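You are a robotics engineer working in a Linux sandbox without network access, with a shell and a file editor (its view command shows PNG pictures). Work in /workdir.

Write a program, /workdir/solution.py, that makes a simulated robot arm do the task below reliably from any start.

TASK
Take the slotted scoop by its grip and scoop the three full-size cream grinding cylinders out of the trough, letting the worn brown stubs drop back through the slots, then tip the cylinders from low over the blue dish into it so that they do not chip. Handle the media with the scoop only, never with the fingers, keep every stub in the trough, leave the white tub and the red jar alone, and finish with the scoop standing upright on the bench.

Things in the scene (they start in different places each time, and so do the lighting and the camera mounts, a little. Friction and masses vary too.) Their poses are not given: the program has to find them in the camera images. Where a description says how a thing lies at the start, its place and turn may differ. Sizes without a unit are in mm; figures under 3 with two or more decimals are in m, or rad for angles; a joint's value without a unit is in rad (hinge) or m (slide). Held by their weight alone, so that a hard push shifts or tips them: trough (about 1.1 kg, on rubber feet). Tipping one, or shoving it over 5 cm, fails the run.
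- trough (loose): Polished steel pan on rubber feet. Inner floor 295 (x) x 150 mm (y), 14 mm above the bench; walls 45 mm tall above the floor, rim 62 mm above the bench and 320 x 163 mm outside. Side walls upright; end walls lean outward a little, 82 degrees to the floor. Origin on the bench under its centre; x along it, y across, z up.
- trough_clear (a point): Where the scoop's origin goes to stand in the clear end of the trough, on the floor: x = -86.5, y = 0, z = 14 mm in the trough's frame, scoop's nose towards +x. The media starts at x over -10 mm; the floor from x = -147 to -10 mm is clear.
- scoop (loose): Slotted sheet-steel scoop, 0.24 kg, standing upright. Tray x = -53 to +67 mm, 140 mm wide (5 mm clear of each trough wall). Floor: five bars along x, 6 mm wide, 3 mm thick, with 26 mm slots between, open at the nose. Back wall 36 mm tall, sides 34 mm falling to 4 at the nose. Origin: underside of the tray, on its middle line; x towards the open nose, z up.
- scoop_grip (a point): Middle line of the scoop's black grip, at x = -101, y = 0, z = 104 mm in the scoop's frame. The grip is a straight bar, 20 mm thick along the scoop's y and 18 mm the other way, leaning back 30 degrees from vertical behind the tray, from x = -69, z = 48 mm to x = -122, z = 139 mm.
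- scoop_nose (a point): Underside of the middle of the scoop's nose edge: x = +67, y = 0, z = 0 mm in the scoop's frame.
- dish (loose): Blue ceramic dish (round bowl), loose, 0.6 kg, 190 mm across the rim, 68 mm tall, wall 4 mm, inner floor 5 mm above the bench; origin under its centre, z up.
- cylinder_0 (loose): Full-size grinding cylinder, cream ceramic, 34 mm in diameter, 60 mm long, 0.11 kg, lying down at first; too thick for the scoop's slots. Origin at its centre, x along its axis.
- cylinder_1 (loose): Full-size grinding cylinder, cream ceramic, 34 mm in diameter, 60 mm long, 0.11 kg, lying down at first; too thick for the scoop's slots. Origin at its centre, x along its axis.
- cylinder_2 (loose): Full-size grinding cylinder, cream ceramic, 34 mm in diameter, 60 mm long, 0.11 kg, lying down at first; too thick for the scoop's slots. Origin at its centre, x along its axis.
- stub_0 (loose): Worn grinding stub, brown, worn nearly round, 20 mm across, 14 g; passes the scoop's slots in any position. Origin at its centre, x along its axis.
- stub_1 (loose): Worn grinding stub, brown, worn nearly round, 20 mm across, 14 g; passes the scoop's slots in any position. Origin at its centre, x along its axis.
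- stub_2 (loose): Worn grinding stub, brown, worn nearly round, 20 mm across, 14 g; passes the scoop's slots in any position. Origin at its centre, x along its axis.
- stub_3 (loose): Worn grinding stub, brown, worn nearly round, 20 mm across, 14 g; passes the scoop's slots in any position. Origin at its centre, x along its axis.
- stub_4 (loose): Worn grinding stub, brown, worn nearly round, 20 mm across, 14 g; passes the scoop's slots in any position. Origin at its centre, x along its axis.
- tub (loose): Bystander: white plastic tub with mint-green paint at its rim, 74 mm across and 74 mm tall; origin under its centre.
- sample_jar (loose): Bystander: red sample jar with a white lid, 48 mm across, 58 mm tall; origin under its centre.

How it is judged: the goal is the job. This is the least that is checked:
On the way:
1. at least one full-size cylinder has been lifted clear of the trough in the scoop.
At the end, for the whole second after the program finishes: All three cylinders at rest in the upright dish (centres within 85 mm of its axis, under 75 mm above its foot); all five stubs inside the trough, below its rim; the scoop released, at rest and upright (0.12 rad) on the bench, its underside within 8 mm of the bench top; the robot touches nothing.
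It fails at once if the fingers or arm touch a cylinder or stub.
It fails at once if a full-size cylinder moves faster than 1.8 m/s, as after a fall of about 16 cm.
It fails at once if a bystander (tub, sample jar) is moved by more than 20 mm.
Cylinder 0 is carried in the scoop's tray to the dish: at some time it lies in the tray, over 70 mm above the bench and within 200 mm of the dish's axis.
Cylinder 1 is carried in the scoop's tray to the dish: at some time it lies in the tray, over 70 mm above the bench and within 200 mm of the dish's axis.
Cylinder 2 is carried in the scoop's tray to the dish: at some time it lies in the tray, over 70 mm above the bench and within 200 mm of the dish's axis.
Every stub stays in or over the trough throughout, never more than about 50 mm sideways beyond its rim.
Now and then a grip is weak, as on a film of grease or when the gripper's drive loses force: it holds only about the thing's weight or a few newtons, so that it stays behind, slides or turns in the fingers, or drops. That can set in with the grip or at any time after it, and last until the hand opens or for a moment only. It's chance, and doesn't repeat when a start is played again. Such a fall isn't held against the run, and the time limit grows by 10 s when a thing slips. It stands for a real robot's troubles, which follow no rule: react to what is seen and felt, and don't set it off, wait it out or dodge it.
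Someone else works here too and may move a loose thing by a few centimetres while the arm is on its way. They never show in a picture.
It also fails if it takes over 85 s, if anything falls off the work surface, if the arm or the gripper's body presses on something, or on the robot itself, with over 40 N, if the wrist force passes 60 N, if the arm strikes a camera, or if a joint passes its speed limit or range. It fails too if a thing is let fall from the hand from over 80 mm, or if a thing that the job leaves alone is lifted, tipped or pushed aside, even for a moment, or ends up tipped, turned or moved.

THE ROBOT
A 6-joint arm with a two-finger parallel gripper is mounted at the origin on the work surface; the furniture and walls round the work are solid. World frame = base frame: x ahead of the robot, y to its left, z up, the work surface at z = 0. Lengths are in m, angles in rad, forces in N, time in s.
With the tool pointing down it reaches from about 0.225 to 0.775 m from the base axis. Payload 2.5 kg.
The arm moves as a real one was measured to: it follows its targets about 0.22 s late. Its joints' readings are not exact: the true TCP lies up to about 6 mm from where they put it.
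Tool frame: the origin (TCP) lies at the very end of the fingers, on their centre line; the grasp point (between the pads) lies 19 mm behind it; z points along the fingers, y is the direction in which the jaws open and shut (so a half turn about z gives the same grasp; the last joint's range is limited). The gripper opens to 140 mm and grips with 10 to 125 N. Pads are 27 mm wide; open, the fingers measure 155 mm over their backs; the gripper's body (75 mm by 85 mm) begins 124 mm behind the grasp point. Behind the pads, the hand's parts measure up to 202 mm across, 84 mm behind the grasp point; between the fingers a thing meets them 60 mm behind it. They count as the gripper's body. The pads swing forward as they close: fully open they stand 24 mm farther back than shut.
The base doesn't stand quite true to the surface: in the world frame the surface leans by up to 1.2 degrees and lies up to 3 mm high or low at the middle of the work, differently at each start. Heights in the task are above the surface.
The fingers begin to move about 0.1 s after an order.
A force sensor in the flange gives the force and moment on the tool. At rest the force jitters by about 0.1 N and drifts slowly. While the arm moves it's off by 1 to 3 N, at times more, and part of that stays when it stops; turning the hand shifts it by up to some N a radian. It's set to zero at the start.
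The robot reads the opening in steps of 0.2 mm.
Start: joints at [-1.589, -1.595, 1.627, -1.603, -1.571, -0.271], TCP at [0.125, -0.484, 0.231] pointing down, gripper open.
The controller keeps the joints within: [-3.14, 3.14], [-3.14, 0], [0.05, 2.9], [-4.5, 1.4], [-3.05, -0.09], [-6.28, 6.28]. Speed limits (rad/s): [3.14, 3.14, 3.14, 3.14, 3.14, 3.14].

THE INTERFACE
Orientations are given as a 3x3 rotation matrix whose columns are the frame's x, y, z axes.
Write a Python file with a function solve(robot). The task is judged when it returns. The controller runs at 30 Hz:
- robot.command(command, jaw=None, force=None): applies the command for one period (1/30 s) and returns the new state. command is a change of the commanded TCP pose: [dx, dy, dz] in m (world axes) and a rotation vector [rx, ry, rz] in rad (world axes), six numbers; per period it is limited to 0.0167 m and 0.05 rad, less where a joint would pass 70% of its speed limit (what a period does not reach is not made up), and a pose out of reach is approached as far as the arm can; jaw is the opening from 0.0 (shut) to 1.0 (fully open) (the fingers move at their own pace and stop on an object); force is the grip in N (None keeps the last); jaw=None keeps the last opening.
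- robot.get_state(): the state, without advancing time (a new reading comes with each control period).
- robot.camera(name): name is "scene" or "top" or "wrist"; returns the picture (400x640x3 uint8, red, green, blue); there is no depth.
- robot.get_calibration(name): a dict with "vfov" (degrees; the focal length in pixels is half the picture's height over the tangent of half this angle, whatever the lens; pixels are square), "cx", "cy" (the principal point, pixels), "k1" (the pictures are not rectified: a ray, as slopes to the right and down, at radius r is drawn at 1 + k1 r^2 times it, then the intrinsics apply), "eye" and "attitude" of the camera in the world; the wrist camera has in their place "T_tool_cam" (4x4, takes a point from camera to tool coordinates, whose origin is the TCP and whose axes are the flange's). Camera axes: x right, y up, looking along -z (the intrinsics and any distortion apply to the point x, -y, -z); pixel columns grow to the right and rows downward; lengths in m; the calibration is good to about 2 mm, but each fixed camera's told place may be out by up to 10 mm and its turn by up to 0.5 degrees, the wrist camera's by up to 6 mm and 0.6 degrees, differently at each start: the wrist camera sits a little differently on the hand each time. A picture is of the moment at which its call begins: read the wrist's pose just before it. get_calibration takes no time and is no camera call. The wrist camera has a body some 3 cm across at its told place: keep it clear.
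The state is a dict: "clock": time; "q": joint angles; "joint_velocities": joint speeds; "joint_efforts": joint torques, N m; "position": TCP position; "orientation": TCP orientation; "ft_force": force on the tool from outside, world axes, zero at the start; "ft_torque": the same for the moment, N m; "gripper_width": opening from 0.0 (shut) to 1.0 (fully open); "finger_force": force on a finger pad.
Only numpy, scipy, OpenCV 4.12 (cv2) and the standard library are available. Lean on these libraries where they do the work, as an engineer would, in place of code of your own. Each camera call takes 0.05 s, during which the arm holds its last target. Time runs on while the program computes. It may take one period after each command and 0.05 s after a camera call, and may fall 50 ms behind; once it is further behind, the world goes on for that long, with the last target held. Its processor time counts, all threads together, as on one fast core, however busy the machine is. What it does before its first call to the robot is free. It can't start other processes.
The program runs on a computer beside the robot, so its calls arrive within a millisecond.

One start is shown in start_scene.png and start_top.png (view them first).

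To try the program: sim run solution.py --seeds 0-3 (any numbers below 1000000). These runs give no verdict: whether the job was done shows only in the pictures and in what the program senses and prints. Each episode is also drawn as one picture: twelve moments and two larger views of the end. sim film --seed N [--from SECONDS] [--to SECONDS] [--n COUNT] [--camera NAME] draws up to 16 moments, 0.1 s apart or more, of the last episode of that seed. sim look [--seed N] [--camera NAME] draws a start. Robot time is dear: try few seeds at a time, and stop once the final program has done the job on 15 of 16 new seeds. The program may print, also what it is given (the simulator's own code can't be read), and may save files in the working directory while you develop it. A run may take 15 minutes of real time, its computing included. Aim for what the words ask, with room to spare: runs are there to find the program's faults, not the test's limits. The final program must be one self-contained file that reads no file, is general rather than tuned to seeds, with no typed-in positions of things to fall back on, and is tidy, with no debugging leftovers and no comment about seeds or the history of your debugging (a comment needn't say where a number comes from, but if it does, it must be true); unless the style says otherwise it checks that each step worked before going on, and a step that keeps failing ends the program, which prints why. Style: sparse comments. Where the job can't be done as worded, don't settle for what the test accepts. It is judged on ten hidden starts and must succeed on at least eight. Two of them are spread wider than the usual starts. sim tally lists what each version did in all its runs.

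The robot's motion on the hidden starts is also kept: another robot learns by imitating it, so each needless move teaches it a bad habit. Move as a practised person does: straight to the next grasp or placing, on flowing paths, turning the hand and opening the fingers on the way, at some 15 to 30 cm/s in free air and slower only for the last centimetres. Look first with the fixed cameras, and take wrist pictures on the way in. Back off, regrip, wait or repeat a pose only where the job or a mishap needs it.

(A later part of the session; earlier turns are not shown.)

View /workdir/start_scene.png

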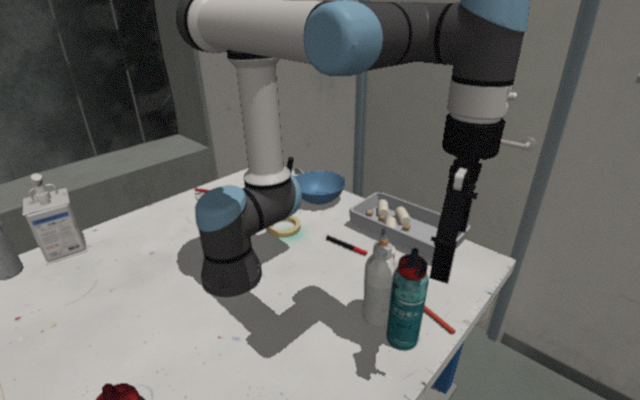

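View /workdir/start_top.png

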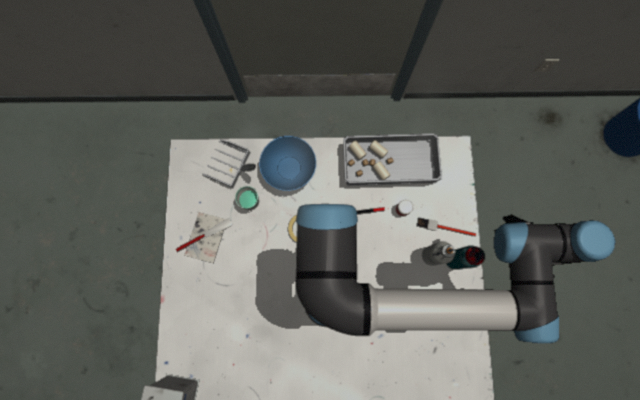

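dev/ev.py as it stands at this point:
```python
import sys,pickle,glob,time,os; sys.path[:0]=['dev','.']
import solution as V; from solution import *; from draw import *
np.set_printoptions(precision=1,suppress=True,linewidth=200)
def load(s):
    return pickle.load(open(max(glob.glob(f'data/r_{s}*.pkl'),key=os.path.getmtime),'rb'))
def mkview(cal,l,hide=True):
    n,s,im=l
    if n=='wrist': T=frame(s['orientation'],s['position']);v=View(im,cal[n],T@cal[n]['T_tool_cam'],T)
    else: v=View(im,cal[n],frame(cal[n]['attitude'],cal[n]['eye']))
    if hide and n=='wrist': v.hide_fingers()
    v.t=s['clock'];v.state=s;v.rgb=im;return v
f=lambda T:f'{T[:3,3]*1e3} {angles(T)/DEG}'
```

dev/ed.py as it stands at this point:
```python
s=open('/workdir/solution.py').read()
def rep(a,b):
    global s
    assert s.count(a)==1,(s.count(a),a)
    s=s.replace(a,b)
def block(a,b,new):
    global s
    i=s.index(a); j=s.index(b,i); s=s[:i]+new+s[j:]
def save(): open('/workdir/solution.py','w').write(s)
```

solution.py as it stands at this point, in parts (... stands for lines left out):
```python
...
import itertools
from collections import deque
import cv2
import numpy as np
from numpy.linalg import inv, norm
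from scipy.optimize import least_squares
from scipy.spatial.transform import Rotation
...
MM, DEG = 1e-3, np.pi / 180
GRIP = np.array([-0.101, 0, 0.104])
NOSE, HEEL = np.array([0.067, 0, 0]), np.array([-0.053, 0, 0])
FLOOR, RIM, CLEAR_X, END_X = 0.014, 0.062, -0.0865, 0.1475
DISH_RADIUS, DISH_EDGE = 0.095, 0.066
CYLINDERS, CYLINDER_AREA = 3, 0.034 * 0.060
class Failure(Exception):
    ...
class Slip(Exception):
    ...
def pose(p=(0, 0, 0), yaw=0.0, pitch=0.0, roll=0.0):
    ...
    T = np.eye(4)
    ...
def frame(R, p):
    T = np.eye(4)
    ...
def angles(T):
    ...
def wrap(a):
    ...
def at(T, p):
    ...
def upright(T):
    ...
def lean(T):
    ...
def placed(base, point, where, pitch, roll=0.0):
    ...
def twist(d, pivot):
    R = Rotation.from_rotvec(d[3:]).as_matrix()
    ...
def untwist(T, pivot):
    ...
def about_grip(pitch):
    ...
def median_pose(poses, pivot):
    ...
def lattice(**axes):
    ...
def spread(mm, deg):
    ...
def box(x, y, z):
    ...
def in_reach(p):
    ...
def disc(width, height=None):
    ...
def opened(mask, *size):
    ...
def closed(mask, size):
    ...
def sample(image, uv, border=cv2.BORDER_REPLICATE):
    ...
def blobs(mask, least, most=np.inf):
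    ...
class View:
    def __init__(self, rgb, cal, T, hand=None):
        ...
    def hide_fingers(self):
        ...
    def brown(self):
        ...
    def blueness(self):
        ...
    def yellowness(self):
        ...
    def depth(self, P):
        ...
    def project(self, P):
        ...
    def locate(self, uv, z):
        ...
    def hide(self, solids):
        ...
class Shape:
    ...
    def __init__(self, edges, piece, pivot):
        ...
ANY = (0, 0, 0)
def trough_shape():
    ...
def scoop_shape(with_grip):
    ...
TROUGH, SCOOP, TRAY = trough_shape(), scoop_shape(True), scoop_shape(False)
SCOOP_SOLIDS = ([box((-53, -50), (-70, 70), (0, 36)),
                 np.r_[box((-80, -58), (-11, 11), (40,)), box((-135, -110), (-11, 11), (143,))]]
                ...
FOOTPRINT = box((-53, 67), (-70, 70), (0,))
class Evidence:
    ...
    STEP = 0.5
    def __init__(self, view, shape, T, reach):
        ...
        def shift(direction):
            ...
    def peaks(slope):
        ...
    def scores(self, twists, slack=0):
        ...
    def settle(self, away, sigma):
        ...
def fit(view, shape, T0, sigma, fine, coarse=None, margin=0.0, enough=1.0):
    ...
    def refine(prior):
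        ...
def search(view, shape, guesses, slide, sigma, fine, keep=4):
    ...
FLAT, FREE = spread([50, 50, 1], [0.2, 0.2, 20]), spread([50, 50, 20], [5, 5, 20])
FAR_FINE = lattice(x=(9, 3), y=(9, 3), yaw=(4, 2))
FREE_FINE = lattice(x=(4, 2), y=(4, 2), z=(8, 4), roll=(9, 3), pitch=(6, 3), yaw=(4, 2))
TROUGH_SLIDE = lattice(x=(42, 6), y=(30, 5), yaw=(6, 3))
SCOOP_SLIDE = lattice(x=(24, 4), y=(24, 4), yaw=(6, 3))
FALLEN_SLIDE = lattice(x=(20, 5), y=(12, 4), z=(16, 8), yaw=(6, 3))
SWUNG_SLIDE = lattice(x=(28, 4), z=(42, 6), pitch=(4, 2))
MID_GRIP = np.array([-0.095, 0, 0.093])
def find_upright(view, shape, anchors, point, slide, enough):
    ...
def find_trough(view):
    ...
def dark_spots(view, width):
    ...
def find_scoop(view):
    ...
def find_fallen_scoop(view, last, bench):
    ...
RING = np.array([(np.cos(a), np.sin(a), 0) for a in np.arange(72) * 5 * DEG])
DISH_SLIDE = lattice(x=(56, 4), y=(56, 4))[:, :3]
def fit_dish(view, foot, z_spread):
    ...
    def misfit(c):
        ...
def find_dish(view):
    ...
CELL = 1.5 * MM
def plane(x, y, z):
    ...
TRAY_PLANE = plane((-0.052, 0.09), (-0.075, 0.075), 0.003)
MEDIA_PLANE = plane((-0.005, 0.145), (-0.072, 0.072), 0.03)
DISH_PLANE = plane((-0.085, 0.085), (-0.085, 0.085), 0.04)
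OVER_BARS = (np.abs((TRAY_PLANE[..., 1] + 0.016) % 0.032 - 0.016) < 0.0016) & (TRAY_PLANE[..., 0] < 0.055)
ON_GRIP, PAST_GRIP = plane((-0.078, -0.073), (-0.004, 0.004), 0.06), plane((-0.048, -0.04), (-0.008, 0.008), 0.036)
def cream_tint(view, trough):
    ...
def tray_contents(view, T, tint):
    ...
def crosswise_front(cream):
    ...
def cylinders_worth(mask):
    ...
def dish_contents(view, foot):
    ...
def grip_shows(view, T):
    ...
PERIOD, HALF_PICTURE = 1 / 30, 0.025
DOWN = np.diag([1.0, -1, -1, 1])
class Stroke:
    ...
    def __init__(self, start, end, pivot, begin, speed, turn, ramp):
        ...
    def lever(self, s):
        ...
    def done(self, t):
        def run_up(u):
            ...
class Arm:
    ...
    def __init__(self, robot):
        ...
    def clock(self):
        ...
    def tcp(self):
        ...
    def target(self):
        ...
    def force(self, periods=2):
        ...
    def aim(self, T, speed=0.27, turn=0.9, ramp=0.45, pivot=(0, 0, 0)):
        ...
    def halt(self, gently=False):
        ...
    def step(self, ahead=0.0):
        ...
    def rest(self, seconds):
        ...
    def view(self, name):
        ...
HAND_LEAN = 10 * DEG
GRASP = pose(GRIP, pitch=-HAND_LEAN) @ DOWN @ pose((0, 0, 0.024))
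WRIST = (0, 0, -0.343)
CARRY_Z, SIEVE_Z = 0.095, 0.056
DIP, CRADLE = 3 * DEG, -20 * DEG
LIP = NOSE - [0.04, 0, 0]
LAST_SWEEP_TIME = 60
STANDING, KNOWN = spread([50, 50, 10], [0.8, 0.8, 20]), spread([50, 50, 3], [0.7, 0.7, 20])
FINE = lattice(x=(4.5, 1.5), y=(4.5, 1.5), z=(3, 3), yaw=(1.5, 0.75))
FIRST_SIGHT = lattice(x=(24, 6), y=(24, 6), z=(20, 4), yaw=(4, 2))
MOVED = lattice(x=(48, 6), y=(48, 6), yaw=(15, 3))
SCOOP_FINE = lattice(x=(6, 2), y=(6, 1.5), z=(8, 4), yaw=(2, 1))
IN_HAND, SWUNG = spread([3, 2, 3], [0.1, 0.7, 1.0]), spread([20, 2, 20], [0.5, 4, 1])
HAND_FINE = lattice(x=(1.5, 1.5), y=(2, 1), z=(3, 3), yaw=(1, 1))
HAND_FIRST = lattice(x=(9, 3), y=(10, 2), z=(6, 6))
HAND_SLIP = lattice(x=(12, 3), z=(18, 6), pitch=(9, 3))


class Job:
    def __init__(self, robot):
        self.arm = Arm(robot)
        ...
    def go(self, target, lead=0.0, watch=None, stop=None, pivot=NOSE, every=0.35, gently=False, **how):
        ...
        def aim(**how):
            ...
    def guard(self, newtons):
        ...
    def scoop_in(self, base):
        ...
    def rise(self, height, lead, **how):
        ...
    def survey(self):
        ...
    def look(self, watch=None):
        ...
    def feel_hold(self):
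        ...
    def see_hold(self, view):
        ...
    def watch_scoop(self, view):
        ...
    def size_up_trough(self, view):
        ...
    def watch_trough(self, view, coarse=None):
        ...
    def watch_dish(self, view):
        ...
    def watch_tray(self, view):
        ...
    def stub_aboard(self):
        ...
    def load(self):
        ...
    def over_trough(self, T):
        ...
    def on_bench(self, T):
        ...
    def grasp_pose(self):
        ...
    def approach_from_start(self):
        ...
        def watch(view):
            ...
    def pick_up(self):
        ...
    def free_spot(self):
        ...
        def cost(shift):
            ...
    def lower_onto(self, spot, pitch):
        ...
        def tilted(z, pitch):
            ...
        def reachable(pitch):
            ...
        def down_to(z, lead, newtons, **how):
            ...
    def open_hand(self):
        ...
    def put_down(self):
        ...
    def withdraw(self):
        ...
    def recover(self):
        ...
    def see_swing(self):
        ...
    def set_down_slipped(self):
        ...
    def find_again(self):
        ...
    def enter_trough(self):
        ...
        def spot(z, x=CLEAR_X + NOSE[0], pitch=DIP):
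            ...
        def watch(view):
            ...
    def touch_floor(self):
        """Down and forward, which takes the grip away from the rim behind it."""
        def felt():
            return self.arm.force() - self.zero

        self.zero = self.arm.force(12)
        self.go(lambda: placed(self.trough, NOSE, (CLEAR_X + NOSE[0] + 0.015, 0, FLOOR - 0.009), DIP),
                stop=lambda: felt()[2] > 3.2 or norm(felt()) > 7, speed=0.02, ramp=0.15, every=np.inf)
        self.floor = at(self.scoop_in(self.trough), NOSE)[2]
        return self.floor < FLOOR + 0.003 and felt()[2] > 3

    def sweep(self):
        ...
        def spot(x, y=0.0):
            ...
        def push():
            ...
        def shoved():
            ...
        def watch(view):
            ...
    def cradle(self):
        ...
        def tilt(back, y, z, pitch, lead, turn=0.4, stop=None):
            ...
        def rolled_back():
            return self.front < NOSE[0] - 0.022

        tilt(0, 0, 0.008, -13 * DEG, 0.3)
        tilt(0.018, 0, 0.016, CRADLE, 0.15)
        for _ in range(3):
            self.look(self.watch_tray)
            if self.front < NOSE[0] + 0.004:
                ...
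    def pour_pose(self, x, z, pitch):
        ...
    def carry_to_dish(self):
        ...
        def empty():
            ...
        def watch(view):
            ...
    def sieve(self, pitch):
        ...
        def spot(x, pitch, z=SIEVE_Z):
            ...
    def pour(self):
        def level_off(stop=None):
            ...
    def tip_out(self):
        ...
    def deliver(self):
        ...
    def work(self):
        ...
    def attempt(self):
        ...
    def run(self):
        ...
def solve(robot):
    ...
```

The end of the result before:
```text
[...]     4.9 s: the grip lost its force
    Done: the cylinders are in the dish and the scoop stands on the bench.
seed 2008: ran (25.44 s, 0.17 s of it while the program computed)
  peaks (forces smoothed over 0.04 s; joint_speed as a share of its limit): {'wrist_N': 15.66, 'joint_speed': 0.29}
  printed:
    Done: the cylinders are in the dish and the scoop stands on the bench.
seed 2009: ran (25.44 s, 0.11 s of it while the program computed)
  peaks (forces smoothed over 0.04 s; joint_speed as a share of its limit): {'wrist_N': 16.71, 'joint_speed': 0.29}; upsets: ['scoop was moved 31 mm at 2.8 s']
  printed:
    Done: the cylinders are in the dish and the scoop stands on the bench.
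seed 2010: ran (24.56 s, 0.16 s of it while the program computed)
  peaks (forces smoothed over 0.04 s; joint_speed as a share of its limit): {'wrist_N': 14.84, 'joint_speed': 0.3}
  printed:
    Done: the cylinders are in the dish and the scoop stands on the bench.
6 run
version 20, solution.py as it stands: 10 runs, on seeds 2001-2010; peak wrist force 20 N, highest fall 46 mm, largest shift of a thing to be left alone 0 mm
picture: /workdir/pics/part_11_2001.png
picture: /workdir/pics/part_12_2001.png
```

```bash
cd /workdir && sim film --seed 2006 --from 11 --to 26 --n 16 --camera wrist
```

View /workdir/pics/part_13_2006.png

```text
picture: /workdir/pics/part_13_2006.png
```

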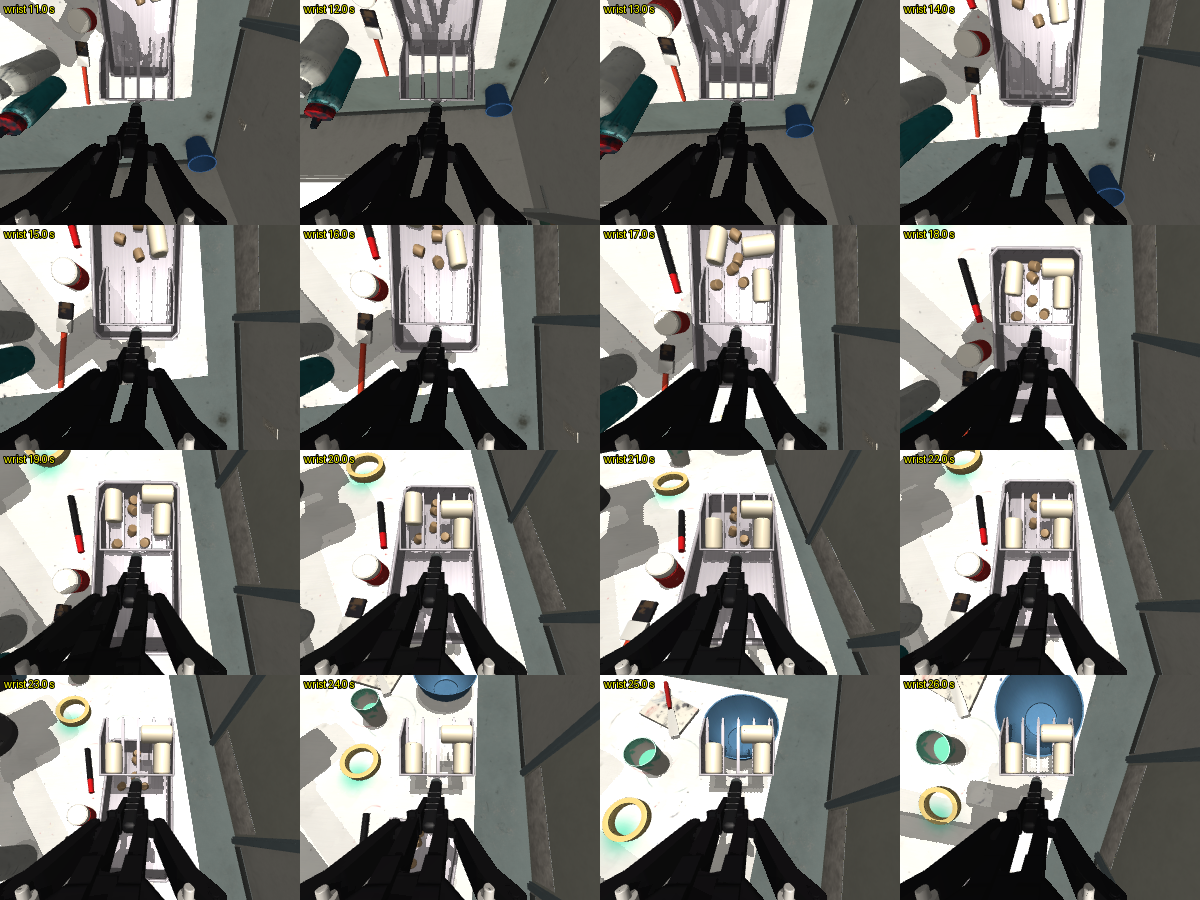

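```bash
cd /workdir && cat > dev/emuC.py <<'EOF'

_wrap('touch_floor', lambda s, r: (r, s.floor * 1e3, s.arm.force() - s.zero, s.scoop_in(s.trough) @ pose(NOSE)), True)
_et = Job.enter_trough
def _stop(s): _et(s); raise KeyboardInterrupt
Job.enter_trough = _stop
EOF
cat dev/run.py dev/emuC.py > dev/runC.py; sim run dev/runC.py --seeds 2006 | grep -v "File\|\^\|~"; f=$(ls -t data/r_*.txt | head -1); awk '$1>4 && $1<10.5' $f | cut -c1-150; python3 dev/plot.py - 6 11 6
```

View /workdir/m.png

```text
seed 2006: ran (16.62 s, 0.14 s of it while the program computed)
  peaks (forces smoothed over 0.04 s; joint_speed as a share of its limit): {'wrist_N': 12.22, 'joint_speed': 0.28}; upsets: ['scoop was moved 24 mm at 3.2 s']
  printed:
    9.16 touch_floor 0.0 6.625 [ 0.331 -0.221 -0.436] [-6.2  0.1  6.6  0.   3.   0. ]
    15.28 touch_floor 1.0 10.486 [-0.464 -1.834  4.175] [-10.   -0.   10.5  -0.    3.   -0. ]
    15.28 enter_trough 0.01
    1, in run
        self.attempt()
        self.work()
        self.enter_trough()
        def _stop(s): _et(s); raise KeyboardInterrupt
    KeyboardInterrupt
    
    dish [] final [ 414.  -328.7   49.    83.    21.4   -0.4] 0.419 0.943
    /workdir/data/r_924_23623
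seed 2006 drawn, picture: /workdir/pics/film_43_2006.png
1 run
4.06 watch_scoop [490.5  87.1   2.3 109.4   0.7  -0.2] 0.443 0.955
4.78 see_hold [ 1.601  4.386 -6.581  0.081 -0.125 -0.085] 0.319 0.0
5.19 see_hold [ 1.393  4.708 -6.989  0.085 -0.13  -0.236] 0.391 0.0
5.61 see_hold [ 1.185  5.03  -7.396  0.089 -0.134 -0.388] 0.349 0.0
5.61 watch_trough [ 425.3 -236.6    8.5   83.     0.1   -0.3] 0.437 0.293 [378.4  10.4  69.3  25.8  -0.1   0.3]
5.99 see_hold [ 1.161  5.064 -7.461  0.089 -0.142 -0.388] 0.332 0.0
5.99 watch_trough [ 425.1 -236.4    7.9   82.9    0.    -0.4] 0.488 0.364 [311.1   1.7  89.7  21.3   0.4   0.3]
6.38 see_hold [ 1.161  5.064 -7.461  0.088 -0.148 -0.381] 0.348 0.0
6.38 watch_trough [ 424.5 -238.2    6.5   83.     0.    -0.2] 0.58 0.444 [214.2   0.8  93.3  15.    1.2   0.2]
6.79 see_hold [ 1.156  4.517 -6.814  0.084 -0.148 -0.315] 0.41 0.0
6.79 watch_trough [ 425.  -239.     6.1   82.9    0.    -0.3] 0.637 0.525 [104.7   2.2  94.8   8.2   2.    0.1]
7.11 see_hold [ 1.112  4.517 -6.814  0.084 -0.148 -0.315] 0.338 0.0
7.11 watch_trough [ 425.3 -238.7    6.    82.9    0.2   -0.3] 0.629 0.418 [24.5  0.6 95.3  2.9  2.6  0.1]
7.42 see_hold [ 1.114  4.833 -7.164  0.083 -0.062 -0.321] 0.319 0.0
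7.42 watch_trough [ 425.6 -238.9    6.4   83.1    0.3   -0.2] 0.637 0.377 [-15.4   1.   89.2   0.1   2.9  -0. ]
7.74 see_hold [ 1.541  4.83  -7.164  0.083 -0.062 -0.329] 0.292 0.0
7.74 watch_trough [ 425.8 -238.9    5.9   83.2    0.2   -0.5] 0.585 0.386 [-19.1   0.5  66.7  -0.2   2.9   0.2]
9.16 touch_floor 0.0 6.625 [ 0.331 -0.221 -0.436] [-6.2  0.1  6.6  0.   3.   0. ]
9.19 see_hold [ 1.542  4.981 -6.747  0.083 -0.044 -0.329] 0.378 0.0
9.61 see_hold [ 1.537  5.02  -6.747  0.086 -0.044 -0.434] 0.39 0.0
9.99 see_hold [ 1.518  5.021 -6.969  0.086 -0.017 -0.434] 0.336 0.0
9.99 watch_trough [ 425.8 -238.9    6.2   83.1    0.3   -0.6] 0.586 0.376 [-8.  -1.  73.6 -0.   3.   0.1]
10.41 see_hold [ 1.52   5.109 -7.075  0.088  0.046 -0.433] 0.312 0.0
```

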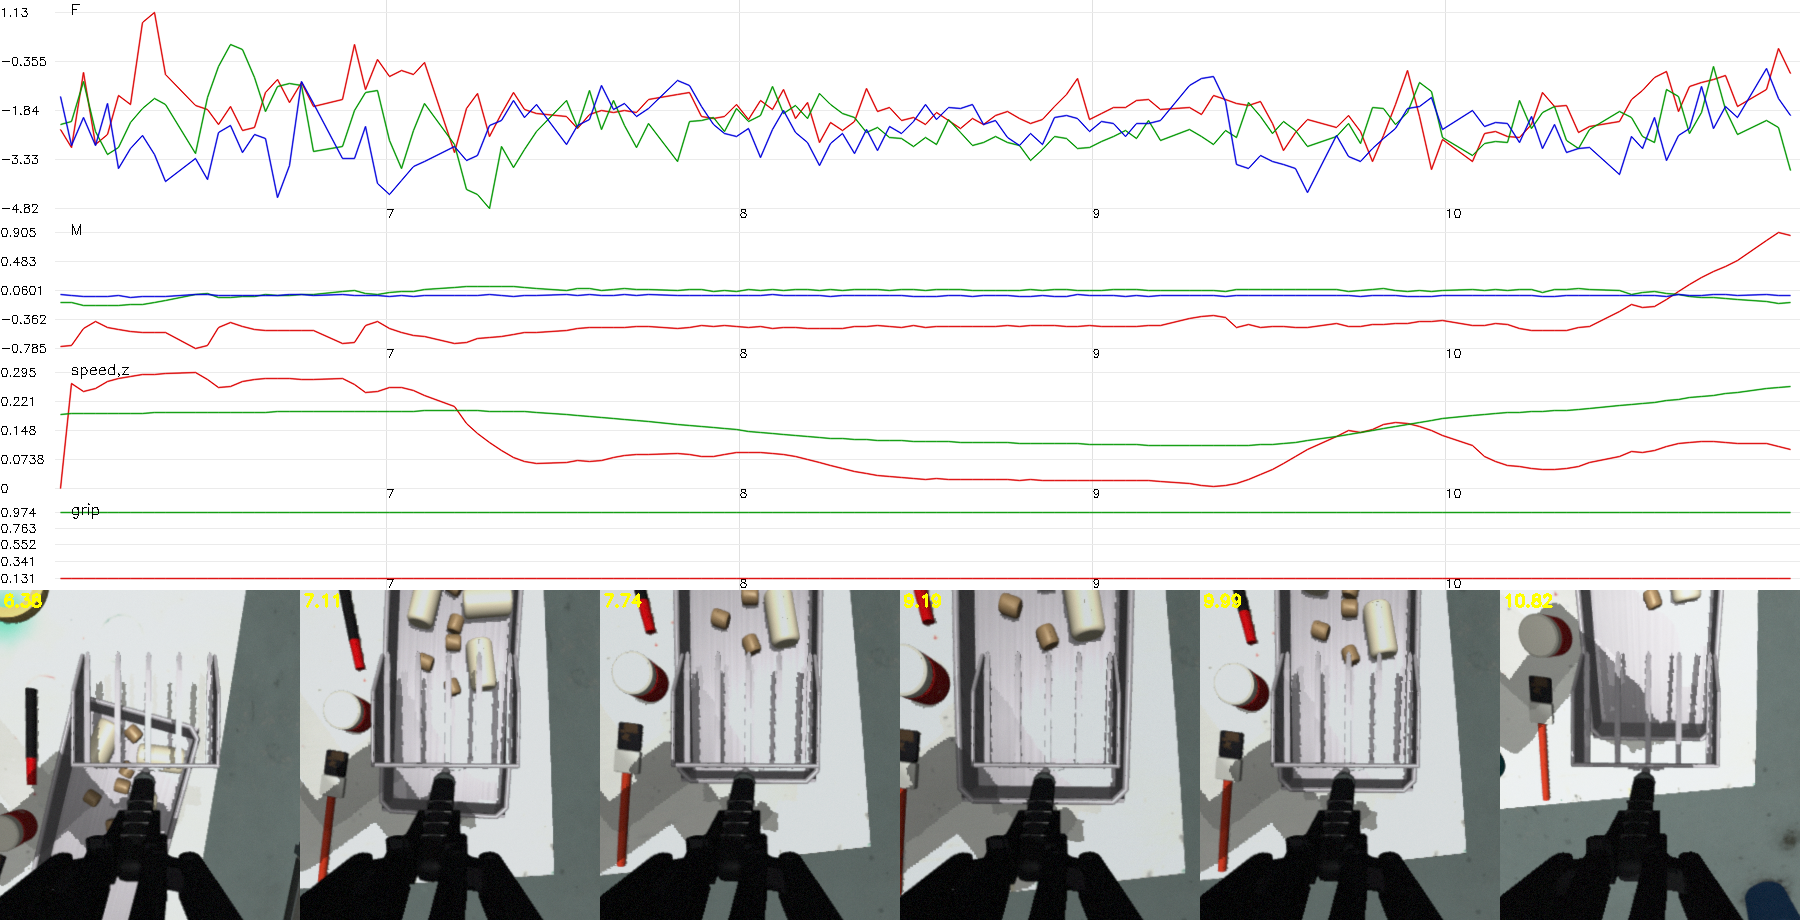

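```bash
cd /workdir && export OMP_NUM_THREADS=1 OPENBLAS_NUM_THREADS=1 && cat > dev/t19.py <<'EOF'
from ev import *
import re
def replay(fn):
    cal,log,tr=pickle.load(open(fn[:-3]+'pkl','rb'))
    H=[float(l.split()[0]) for l in open(fn) if 'see_hold' in l]
    S=[np.array(re.search(r'\[(.*?)\]',l)[1].split(),float) for l in open(fn) if 'watch_scoop' in l and float(l.split()[0])<H[0]][-1]
    st=next(x[1] for x in tr if x[1]['finger_force']>60)
    class R:
        def get_state(s): return tr[0][1]
    for name,lat in (('old',lattice(x=(9,3),y=(10,2),z=(6,6))),('new',lattice(x=(9,3),y=(10,2)))):
        V.HAND_FIRST=lat
        j=Job(R());j.held=j.seat=j.anchor=inv(frame(st['orientation'],st['position']))@pose(S[:3]*MM,S[3]*DEG);o=[]
        for l in log:
            if l[0]!='wrist' or not st['clock']<l[1]['clock']<st['clock']+5: continue
            try: j.see_hold(mkview(cal,l,False))
            except Slip: break
            o.append('%.0f,%.0f(%.2f)'%(*(untwist(GRASP@j.held,GRIP)[1:3]*1e3),j.hold_scores[-1]))
        print(fn[7:16],name,' '.join(o[:11]))
for k in ('924','660_22761','660_23061','674_21744','906','745','165_20354','462_20405','768','112','600'):
    replay(sorted(glob.glob(f'data/r_{k}*.txt'))[-1])
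EOF
python3 dev/t19.py; awk '$1>10 && /see_hold/' data/r_924*.txt | cut -c1-100
```

```text
924_23623 old 4,-7(0.32) 5,-7(0.39) 5,-7(0.35) 5,-7(0.33) 5,-7(0.35) 5,-7(0.41) 5,-7(0.34) 5,-7(0.32) 5,-7(0.29) 5,-7(0.38) 5,-7(0.39)
924_23623 new 3,0(0.30) 3,0(0.38) 3,1(0.40) 3,1(0.38) 3,1(0.44) 3,1(0.45) 3,1(0.41) 3,1(0.33) 3,1(0.36) 3,1(0.36) 3,1(0.40)
660_22761 old -2,-6(0.35) -2,-6(0.40) -2,-6(0.37) -4,-2(0.36) -4,-1(0.36) -4,0(0.45) -4,0(0.41) -4,0(0.34) -4,0(0.33) -4,0(0.33) -4,0(0.39)
660_22761 new -3,1(0.31) -3,1(0.38) -4,1(0.39) -4,1(0.38) -4,1(0.36) -4,1(0.45) -4,1(0.41) -4,1(0.35) -4,1(0.33) -4,1(0.33) -4,1(0.40)
660_23061 old -1,0(0.34) -3,1(0.28) -4,0(0.31) -4,-1(0.34) -2,-13(0.32) -2,-14(0.37) -1,-14(0.31) -2,-14(0.28) -2,-14(0.31) -2,-14(0.29) -2,-14(0.31)
660_23061 new -1,0(0.34) -3,1(0.28) -4,0(0.31) -4,-1(0.34) -2,-13(0.32) -2,-14(0.37) -1,-14(0.31) -2,-14(0.28) -2,-14(0.31) -2,-14(0.29) -2,-14(0.31)
674_21744 old -4,0(0.35) -5,1(0.42) -5,1(0.42) -5,1(0.39) -5,1(0.36) -5,1(0.36)
674_21744 new -4,1(0.37) -5,1(0.42) -5,1(0.42) -5,1(0.39) -5,1(0.36) -5,1(0.18) -5,1(0.18)
906_21089 old -1,1(0.40) -1,1(0.45) -1,1(0.44) -1,1(0.43) -1,0(0.42) -1,0(0.47) -1,1(0.43) -1,1(0.42) -1,1(0.39) -1,1(0.34) -1,1(0.41)
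906_21089 new -1,0(0.39) -1,-0(0.45) -1,-0(0.44) -1,-0(0.43) -1,-0(0.42) -1,-0(0.47) -1,-0(0.42) -1,0(0.42) -1,0(0.38) -1,0(0.33) -1,0(0.41)
745_21931 old -1,0(0.45) -1,0(0.41) -1,0(0.42) -1,0(0.44) -1,0(0.52) -1,0(0.44) -1,0(0.44)
745_21931 new -1,0(0.45) -1,0(0.41) -1,0(0.42) -1,0(0.44) -1,0(0.52) -1,0(0.44) -1,0(0.44)
165_20354 old -2,2(0.42) -2,2(0.44) -2,2(0.44) -2,1(0.46) -2,1(0.40) -2,1(0.47) -2,2(0.46) -2,2(0.40) -3,2(0.39) -3,2(0.36) -2,2(0.40)
165_20354 new -3,-0(0.41) -2,0(0.44) -2,-0(0.44) -2,-0(0.47) -2,-0(0.39) -2,-0(0.46) -2,1(0.45) -2,1(0.40) -3,1(0.39) -3,1(0.35) -2,1(0.39)
462_20405 old 5,2(0.35) 5,2(0.43) 5,2(0.39) 5,2(0.42) 5,2(0.51) 5,2(0.52) 5,2(0.43) 5,2(0.45) 5,2(0.47) 5,2(0.42) 5,2(0.38)
462_20405 new 5,2(0.35) 5,2(0.43) 5,2(0.39) 5,2(0.42) 5,2(0.51) 5,2(0.52) 5,2(0.43) 5,2(0.45) 5,2(0.47) 5,2(0.42) 5,2(0.38)
768_20124 old -4,1(0.40) -4,1(0.48) -4,1(0.46) -4,1(0.41) -4,1(0.52) -4,1(0.54) -4,1(0.53) -4,1(0.44) -4,1(0.39) -4,1(0.37) -4,1(0.43)
768_20124 new -4,1(0.40) -4,1(0.48) -4,1(0.46) -4,1(0.41) -4,1(0.52) -4,1(0.54) -4,1(0.53) -4,1(0.44) -4,1(0.39) -4,1(0.37) -4,1(0.43)
112_20077 old -1,1(0.49) -1,1(0.48) -1,1(0.45) -1,1(0.45) -1,1(0.51) -1,1(0.53) -1,1(0.43) -1,1(0.47) -1,1(0.46) -1,1(0.45) -1,1(0.42)
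112_20077 new -1,1(0.49) -1,1(0.48) -1,1(0.45) -1,1(0.45) -1,1(0.51) -1,1(0.53) -1,1(0.43) -1,1(0.47) -1,1(0.46) -1,1(0.45) -1,1(0.42)
600_19489 old 1,-4(0.41) 1,-4(0.36) 1,-4(0.38) 1,-4(0.43) 1,-4(0.44) 1,-4(0.51) 1,-4(0.45) 1,-4(0.44) 1,-4(0.44) 1,-4(0.45) 1,-4(0.52)
600_19489 new 1,-4(0.41) 1,-4(0.36) 1,-4(0.38) 1,-4(0.43) 1,-4(0.44) 1,-4(0.51) 1,-4(0.45) 1,-4(0.44) 1,-4(0.44) 1,-4(0.45) 1,-4(0.52)
10.41 see_hold [ 1.52   5.109 -7.075  0.088  0.046 -0.433] 0.312 0.0
10.82 see_hold [ 1.309  4.685 -7.076  0.082  0.046 -0.406] 0.407 0.0
11.21 see_hold [ 0.964  3.232 -1.63   0.077  0.061 -0.476] 0.511 0.0
11.53 see_hold [ 0.884  3.231 -0.373  0.077  0.076 -0.476] 0.476 0.0
11.84 see_hold [ 0.885  3.307 -0.346  0.075  0.14  -0.519] 0.458 0.0
12.16 see_hold [ 0.897  3.37  -0.34   0.076  0.076 -0.578] 0.455 0.0
12.47 see_hold [ 0.897  3.306 -0.233  0.076  0.031 -0.556] 0.487 0.0
12.79 see_hold [ 0.831  3.29  -0.142  0.076  0.031 -0.556] 0.457 0.0
13.11 see_hold [ 0.832  3.285  0.082  0.077  0.125 -0.52 ] 0.442 0.0
13.43 see_hold [ 1.255  3.246  0.081  0.076  0.131 -0.503] 0.386 0.0
13.74 see_hold [ 1.254  3.182 -0.032  0.074  0.131 -0.424] 0.391 0.0
14.06 see_hold [ 1.163  3.182 -0.267  0.074  0.131 -0.424] 0.419 0.0
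```

```bash
cd /workdir && export OMP_NUM_THREADS=1 OPENBLAS_NUM_THREADS=1 && cat > dev/t20.py <<'EOF'
from ev import *
for s,t0,t1 in (('165_20354',11.5,15.6),('165_20106',12.5,15),('150',18.5,21),('906',12,15),('112',12.5,15),('s14',13.2,15.5),('768',12,14.5)):
    cal,log,tr=load(s);o=[]
    class R:
        def get_state(s): return tr[0][1]
    j=Job(R());j.held=j.seat=j.anchor=inv(GRASP);j.trough=j.trough_guess=find_trough(mkview(cal,log[0]))[0];[j.size_up_trough(mkview(cal,l)) for l in log[1:6]]
    for l in log[1:]:
        if l[0]!='wrist' or not t0-2<l[1]['clock']<t1: continue
        v=mkview(cal,l,False)
        try: j.see_hold(v)
        except Slip: continue
        if v.t>t0: j.watch_tray(v);o.append('%d°:%d'%(angles(v.hand@j.held)[1]/DEG,j.front*1e3))
    print(s,' '.join(o))
EOF
python3 dev/t20.py
```

```text
165_20354 3°:77 2°:75 -2°:75 -9°:75 -15°:72 -16°:74 -19°:77 -25°:78 -32°:77 -35°:65 -35°:6 -26°:24 -21°:23 -19°:23
165_20106 -9°:75 -14°:72 -16°:72 -18°:74 -19°:80 -19°:74 -19°:75 -19°:81
150 -6°:80 -12°:72 -15°:57 -16°:48 -16°:48 -16°:48 -16°:48 -16°:48 -16°:48
906 1°:69 -4°:68 -11°:69 -16°:68 -18°:63 -20°:36 -13°:53 -16°:53 -20°:53 -20°:53
112 2°:80 1°:75 -3°:77 -10°:78 -15°:47 -17°:21 -19°:20 -20°:20
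s14 0°:65 -8°:63 -13°:20 -14°:20 -14°:20
768 4°:59 3°:59 -2°:60 -8°:42 -14°:-15 -16°:-15 -18°:-15 -19°:-17 -19°:-15
```

```bash
cd /workdir && cat > /tmp/e9.py <<'EOF'
import sys; sys.path.insert(0,'dev')
from ed import *
rep("HAND_FIRST = lattice(x=(9, 3), y=(10, 2), z=(6, 6))","HAND_FIRST = lattice(x=(9, 3), y=(10, 2))")
rep("(CLEAR_X + NOSE[0] + 0.015, 0, FLOOR - 0.009)","(CLEAR_X + NOSE[0] + 0.025, 0, FLOOR - 0.019)")
rep("return self.front < NOSE[0] - 0.022","return self.front < NOSE[0] - 0.008")
rep("if self.front < NOSE[0] + 0.004:","if self.front < NOSE[0]:")
save()
EOF
python3 /tmp/e9.py; sed -n '/# ---- taking the scoop/,$p' solution.py
```

```text
    # ---- taking the scoop and putting it down

    def grasp_pose(self):
        """The scoop's pose, turned about the grip where the hand would otherwise lean too far."""
        pitch = angles(self.scoop)[1]
        return self.scoop @ about_grip(np.clip(pitch, -15 * DEG, 35 * DEG) - pitch)

    def approach_from_start(self):
        arm = self.arm
        arm.aim(pose((0, 0, 0.05)) @ arm.target())

        def watch(view):
            near = norm(view.hand[:2, 3] - at(self.scoop, GRIP)[:2]) < 0.24
            (self.watch_scoop if near else self.size_up_trough)(view)

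        self.go(lambda: self.scoop @ pose((-0.045, 0, 0.08)), 0.45, watch, pivot=GRIP, turn=1.1)

    def pick_up(self):
        arm = self.arm
        arm.jaw = 0.65
        speed = 0.13 if lean(self.scoop) < 5 * DEG else 0.04
        if self.go(self.grasp_pose, 0, self.watch_scoop, self.guard(10), pivot=GRIP, speed=speed, every=0.25):
            raise Slip("the hand met something on the way to the grip")
        if not self.scoop_seen:
            raise Slip("the scoop is not where it was")
        arm.jaw, arm.squeeze = 0.0, 125
        for _ in range(30):
            arm.step()
            if arm.state["finger_force"] > 60:
                break
        self.held = self.seat = self.anchor = inv(arm.tcp()) @ self.scoop
        self.holds.clear()
        self.hold_scores.clear()
        self.doubts = 0
        if self.home is None:
            self.home = self.scoop
            self.dish[2] = self.home[2, 3]
        if arm.state["gripper_width"] > 0.2:
            raise Slip("the fingers closed on something else")
        self.feel_hold()

    def free_spot(self):
        """Where the scoop first stood, moved aside if the dish or the trough has come close."""
        outline = np.array([(x, y, 0) for x in (-53, -20, 20, 67) for y in (-70, -35, 0, 35, 70)]) * MM

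        def cost(shift):
            points = at(self.home, outline) + shift
            to_dish = norm((points - self.dish)[:, :2], axis=1) - DISH_RADIUS
            to_trough = (np.abs(at(inv(self.trough), points)[:, :2]) - [0.16, 0.082]).max(1)
            return 20 * max(0.008 - min(to_dish.min(), to_trough.min()), 0) + norm(shift)

        inward = self.home[:3, 3] * [-1, -1, 0]
        shifts = [s for s in lattice(x=(60, 10), y=(60, 10))[:, :3] if s @ inward > -0.012]
        return pose(min(shifts, key=cost)) @ self.home

    def lower_onto(self, spot, pitch):
        """Sets the scoop down, its lower end first, and lets go."""
        arm = self.arm
        end = NOSE if pitch > 0 else HEEL

        def tilted(z, pitch):
            return placed(spot, end, end + [0, 0, z], pitch)

        def reachable(pitch):
            return norm(at(tilted(0, pitch) @ inv(self.held), WRIST)[:2]) < 0.82

        def down_to(z, lead, newtons, **how):
            above = at(inv(spot) @ arm.target() @ self.held, end)[2] > z
            return above and self.go(lambda: tilted(z, pitch), lead, stop=self.guard(newtons), pivot=end, **how)

        down_to(0.026, 0.25, 8, speed=0.14, ramp=0.35)
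        if abs(pitch) > 2 * DEG:
            pitch = next(filter(reachable, np.arange(0, pitch, 5 * DEG)), max(pitch, 0))
            self.go(lambda: tilted(0.006, pitch), 0.1, stop=self.guard(8), pivot=end, speed=0.1, turn=0.5, ramp=0.25)
        if not down_to(0.006, 0.18, 5, speed=0.03, ramp=0.2):
            down_to(-0.008, 0, 4, speed=0.014, ramp=0.18, every=np.inf)
        self.scoop = arm.tcp() @ self.held
        self.open_hand()

    def open_hand(self):
        self.arm.jaw, self.held, self.seat = 0.65, None, None
        self.arm.rest(0.3)

    def put_down(self):
        spot = self.free_spot()
        self.rise(CARRY_Z, 0.6)
        self.go(lambda: spot @ pose((0, 0, 0.105)), 0.35)
        self.lower_onto(spot, 0.0)
        self.scoop = upright(self.scoop)

    def withdraw(self):
        away = self.scoop @ GRASP @ pose((0, 0, -0.09)) @ inv(GRASP)
        self.go(lambda: away, speed=0.2)
        T, score, _ = fit(self.look(), SCOOP, self.scoop, FREE, SCOOP_FINE, MOVED, 0.02, 0.35)
        if score < 0.25 or not self.on_bench(T):
            raise Slip("the scoop does not stand flat on the bench")

    # ---- mishaps

    def recover(self):
        """Ends with the scoop at rest, its pose known and the open hand ready to take it again."""
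        arm = self.arm
        arm.halt(gently=True)
        arm.rest(0.3)
        self.seat = None
        if self.held is not None and 0.08 < arm.state["gripper_width"] < 0.2:
            self.see_swing()
            if self.laden and norm((at(arm.tcp() @ self.held, NOSE) - self.dish)[:2]) < 0.08:
                self.tip_out()
                self.see_swing()
            self.set_down_slipped()
            self.look(self.watch_scoop)
            if self.scoop_seen:
                return
        self.find_again()

    def see_swing(self):
        view = self.look()
        swung = [view.hand @ self.held @ about_grip(a * DEG) for a in range(-20, 71, 10)]
        T, score = search(view, TRAY, swung, SWUNG_SLIDE, SWUNG, HAND_FINE)
        self.held = inv(view.hand) @ (T if score > 0.22 else swung[6])

    def set_down_slipped(self):
        T = self.arm.tcp() @ self.held
        yaw, pitch, _ = angles(T)
        end = NOSE if pitch > 0 else HEEL
        x, y, z = at(inv(self.trough) @ T, end)
        flat = placed(self.trough, end, (np.clip(x, end[0] + CLEAR_X, END_X - NOSE[0] + end[0]), 0, FLOOR), 0)
        if abs(x) < 0.16 and abs(y) < 0.02 and (z < RIM + 0.02 or self.laden):
            spot = flat
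        elif norm(at(T, end)[:2] - at(self.home, end)[:2]) < 0.03 and at(T, end)[2] < self.home[2, 3] + 0.05:
            spot = placed(pose([*at(T, end)[:2], self.home[2, 3]], yaw), end, (0, 0, 0), 0)
        else:
            spot = self.free_spot()
            self.rise(CARRY_Z, 0.3, speed=0.12)
            self.go(lambda: placed(spot, end, end + [0, 0, CARRY_Z], pitch), 0.2, speed=0.18)
        if abs(pitch) < 2 * DEG and norm(T[:3, 3] - spot[:3, 3]) < 0.005:
            self.scoop = T
            self.open_hand()
        else:
            self.lower_onto(spot, pitch)

    def find_again(self):
        arm = self.arm
        last = self.scoop if self.held is None else arm.tcp() @ self.held
        bench = 0.0 if self.home is None else self.home[2, 3]
        self.open_hand()
        arm.jaw = 1.0
        lookout = pose(at(last, GRIP) * [1, 1, 0], angles(last)[0])
        for back, height in ((0.03, 0.22), (0.12, 0.27), (-0.07, 0.27)):
            self.go(lambda: placed(lookout, GRIP, (-back, 0, height), 0), pivot=GRIP, speed=0.2)
            arm.rest(0.15)
            T, score = find_fallen_scoop(self.look(), last, bench)
            if score > 0.3:
                break
        else:
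            raise Failure("the scoop fell and cannot be found")
        if abs(angles(T)[2]) > 35 * DEG or angles(T)[1] < -42 * DEG:
            raise Failure("the scoop fell over so that its grip cannot be taken")
        self.scoop = upright(T) if lean(T) < 4 * DEG else T
        self.go(lambda: self.grasp_pose() @ pose((-0.015, 0, 0.075)), 0.3, self.watch_scoop, pivot=GRIP, speed=0.2)

    # ---- scooping and pouring

    def enter_trough(self):
        """Flat into the clear end; nose first along the end wall if something lies there."""
        def spot(z, x=CLEAR_X + NOSE[0], pitch=DIP):
            return placed(self.trough, NOSE, (x, 0, z), pitch)

        def watch(view):
            self.watch_trough(view, MOVED if at(self.scoop_in(self.trough), NOSE)[2] > 0.08 else None)

        if abs(angles(GRASP @ self.held)[1]) > 8 * DEG:
            raise Slip("the scoop sits askew in the fingers")
        steep = False
        for _ in range(4):
            self.rise(CARRY_Z, 0.45, speed=0.2)
            self.trough_seen = False
            self.go(lambda: spot(CARRY_Z), 0.25, watch)
            if not self.trough_seen:
                self.look(watch)
            if not self.trough_seen:
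                continue
            way = [()]
            if steep:
                self.go(lambda: spot(CARRY_Z, -0.105, 55 * DEG), 0.2, speed=0.2)
                way = [(-0.105, 55 * DEG), (-0.035, 35 * DEG), ()]
            blocked = any(self.go(lambda: spot(FLOOR + 0.006, *via), 0.3, None if steep else watch, self.guard(6),
                                  speed=0.09, turn=0.6, ramp=0.35, every=0.25) for via in way)
            if not blocked and self.touch_floor():
                return
            steep = at(self.scoop_in(self.trough), NOSE)[2] < RIM - 0.01
        raise Failure("the scoop does not get down to the trough's floor")

    def touch_floor(self):
        """Down and forward, which takes the grip away from the rim behind it."""
        def felt():
            return self.arm.force() - self.zero

        self.zero = self.arm.force(12)
        self.go(lambda: placed(self.trough, NOSE, (CLEAR_X + NOSE[0] + 0.025, 0, FLOOR - 0.019), DIP),
                stop=lambda: felt()[2] > 3.2 or norm(felt()) > 7, speed=0.02, ramp=0.15, every=np.inf)
        self.floor = at(self.scoop_in(self.trough), NOSE)[2]
        return self.floor < FLOOR + 0.003 and felt()[2] > 3

    def sweep(self):
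        """Slides the nose along the floor, pressing lightly, up to the end wall."""
        start, touch = self.trough[:3, 3], self.floor

        def spot(x, y=0.0):
            return placed(self.trough, NOSE, (x, y, self.floor), DIP)

        def push():
            return (self.zero - self.arm.force(3)) @ self.trough[:3, 0]

        def shoved():
            return (self.trough[:3, 3] - start) @ self.trough[:3, 0]

        def watch(view):
            self.watch_trough(view)
            press = (self.arm.force(6) - self.zero)[2]
            self.floor = np.clip(self.floor + 0.00012 * (press - 3), touch - 0.002, touch + 0.004)

        for attempt, y in enumerate((0, 0.003, -0.003, 0)):
            jammed = self.go(lambda: spot(END_X - 0.001, y), 0, watch,
                             lambda: push() > 7.5 or shoved() > 0.012 + 0.005 * attempt,
                             speed=0.07 if attempt == 0 else 0.04)
            x = at(self.scoop_in(self.trough), NOSE)[0]
            if not jammed or x > END_X - 0.008 or shoved() > 0.025:
                return
            self.go(lambda: spot(x - 0.015), 0.1, speed=0.08, ramp=0.25)

    def cradle(self):
        """Raises the nose along the end wall so that the cylinders roll back, then draws it away from the
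        wall, so that one left on the tips can only fall back into the trough."""
        x = at(inv(self.trough) @ self.arm.target() @ self.held, NOSE)[0] - 0.116

        def tilt(back, y, z, pitch, lead, turn=0.4, stop=None):
            return self.go(lambda: placed(self.trough, HEEL, (x - back, y, self.floor + z), pitch), lead,
                           self.watch_tray, stop, pivot=HEEL, every=0.25, gently=True, speed=0.08, turn=turn, ramp=0.35)

        def rolled_back():
            return self.front < NOSE[0] - 0.008

        tilt(0, 0, 0.008, -13 * DEG, 0.3)
        tilt(0.018, 0, 0.016, CRADLE, 0.15)
        for _ in range(3):
            self.look(self.watch_tray)
            if self.front < NOSE[0]:
                return
            if not tilt(0.025, 0.002, 0.008, -36 * DEG, 0.1, stop=rolled_back):
                tilt(0.012, -0.002, 0.008, -36 * DEG, 0, stop=rolled_back)
            tilt(0.03, 0, 0.012, CRADLE, 0.1, 0.6)

    def pour_pose(self, x, z, pitch):
        """The nose never points far outward, which keeps the wrist within reach."""
        bearing = np.arctan2(self.dish[1], self.dish[0])
        across = wrap(angles(self.trough)[0] - bearing)
        yaw = bearing + np.copysign(max(abs(across), 65 * DEG), across)
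        return placed(pose(self.dish, yaw), LIP, (x, 0, z), pitch)

    def carry_to_dish(self):
        """Leaves the trough only without stubs, and goes no further with an empty tray."""
        def empty():
            return len(self.loads) > 2 and not self.load()

        def watch(view):
            self.watch_tray(view)
            self.watch_dish(view)

        self.browns.clear()
        self.loads, self.dish_seen = [], False
        for pitch in (-8, 3, 12, 22, None):
            if not self.stub_aboard():
                self.rise(CARRY_Z + self.trough[2, 3] - self.home[2, 3], 0.25, watch=self.watch_tray,
                          stop=self.stub_aboard, gently=True, speed=0.12, ramp=0.35, every=0.2)
            if not self.stub_aboard():
                self.go(lambda: self.pour_pose(-0.055, 0.112, CRADLE), 0.3, watch,
                        lambda: self.stub_aboard() or empty(), speed=0.22, every=0.25, gently=True)
            if not self.stub_aboard():
                return
            if pitch is None:
                raise Failure("a stub stays in the scoop")
            self.sieve(pitch * DEG)

    def sieve(self, pitch):
        """To and fro, low in the trough; the lower the nose, the less the cylinders pinch a stub."""
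        def spot(x, pitch, z=SIEVE_Z):
            end = NOSE if pitch > 0 else HEEL
            return placed(self.trough, end, end + [x, 0, z], pitch)

        height = max(at(self.scoop_in(self.trough), HEEL)[2], RIM + 0.012)
        self.go(lambda: spot(0.02, CRADLE, height), 0.1, self.watch_trough, speed=0.2, ramp=0.35)
        self.go(lambda: spot(0.02, CRADLE), 0.2, stop=self.guard(8), speed=0.08, ramp=0.3)
        self.go(lambda: spot(0.02, pitch), 0.25, pivot=HEEL, turn=0.6, ramp=0.3)
        for x in (0.035, 0.005, 0.035, 0.005):
            self.go(lambda: spot(x, pitch), 0.08, speed=0.25, ramp=0.14, every=np.inf)
        self.go(lambda: spot(0, CRADLE), 0.1, pivot=HEEL, turn=0.7, ramp=0.3)
        self.browns.clear()
        self.loads = []
        self.go(lambda: spot(0.06, CRADLE), 0.2, self.watch_tray, speed=0.1, ramp=0.3, every=0.15)

    def pour(self):
        def level_off(stop=None):
            self.go(lambda: self.pour_pose(-0.055, 0.083, 2 * DEG), 0.35, self.watch_dish, stop,
                    pivot=LIP, turn=0.5, ramp=0.35)

        level_off(lambda: not self.dish_seen and self.arm.clock() == self.looked)
        if not self.dish_seen:
            foot, share = find_dish(self.look())
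            if share < 0.3:
                raise Failure("the dish is not where it was")
            self.dish = foot + [0, 0, self.dish[2]]
            self.go(lambda: self.pour_pose(-0.055, 0.112, CRADLE), 0.2, self.watch_dish, speed=0.2)
            level_off()
        load = self.load()
        seen = [dish_contents(self.tip_out(), self.dish)]
        self.go(lambda: self.pour_pose(-0.065, 0.125, 0), 0.45,
                lambda view: seen.append(dish_contents(view, self.dish)), pivot=LIP)
        if max(seen) > CYLINDERS - 0.5:
            self.delivered = CYLINDERS
        if max(seen) < 0.3 * load:
            raise Failure("the cylinders are not in the dish")

    def tip_out(self):
        """Returns the picture that shows the tray empty."""
        self.delivered += self.load()
        self.loads = []
        self.go(lambda: self.pour_pose(-0.055, 0.085, 36 * DEG), 0.3, pivot=LIP, turn=0.5, ramp=0.35)
        # Drawing the bars back frees a cylinder that has come to rest against the others.
        for pitch in np.array([42, 54, 62]) * DEG:
            self.go(lambda: self.pour_pose(-0.078, 0.078 + 0.04 * np.sin(pitch), pitch), pivot=LIP,
                    speed=0.08, turn=0.5, ramp=0.3)
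            view = self.look()
            cream, _ = tray_contents(view, view.hand @ self.held, self.tint)
            if cylinders_worth(cream & (TRAY_PLANE[..., 0] < 0.05)) < 0.25:
                self.laden = False
                return view
        raise Failure("a cylinder stays in the scoop")

    def deliver(self):
        """Returns whether there was anything to pour."""
        self.carry_to_dish()
        self.laden = self.load() > 0
        if not self.laden:
            return False
        self.pour()
        return True

    # ---- the whole

    def work(self):
        """From wherever the scoop has just been picked up, until the dish is full."""
        T = inv(self.trough) @ self.scoop
        entered = self.over_trough(self.scoop) and lean(T) < 6 * DEG and T[2, 3] < FLOOR + 0.008
        if entered:
            self.zero, self.floor = self.arm.force(12), at(T, NOSE)[2]
        elif self.laden:
            self.rise(CARRY_Z + 0.01, 0.2, speed=0.12)
            level = upright(self.arm.target() @ self.held)
            level[2, 3] = self.home[2, 3] + CARRY_Z + 0.01
            self.go(lambda: level, 0.2, speed=0.15)
            self.deliver()
        in_vain = 0
        while self.delivered < CYLINDERS:
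            if in_vain == 2 or self.arm.clock() > LAST_SWEEP_TIME:
                raise Failure(f"only {self.delivered} of the {CYLINDERS} cylinders were brought to the dish")
            if not entered:
                self.enter_trough()
            entered, self.laden = False, True
            self.sweep()
            self.cradle()
            in_vain += not self.deliver()

    def attempt(self):
        if self.trouble is None and (self.laden or self.delivered < CYLINDERS):
            self.pick_up()
            try:
                self.work()
            except Failure as why:
                self.trouble = why
            self.put_down()
        elif not self.on_bench(self.scoop):
            self.pick_up()
            self.put_down()
        self.withdraw()

    def run(self):
        self.survey()
        self.approach_from_start()
        for slips in range(6):
            try:
                if slips:
                    self.recover()
                self.attempt()
                break
            except Slip as what:
                print(f"{self.arm.clock():.1f} s: {what}")
        else:
            raise Failure("the scoop cannot be held")
        if self.trouble:
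            raise self.trouble


def solve(robot):
    try:
        Job(robot).run()
        print("Done: the cylinders are in the dish and the scoop stands on the bench.")
    except Failure as why:
        print(f"Stopped: {why}.")
```

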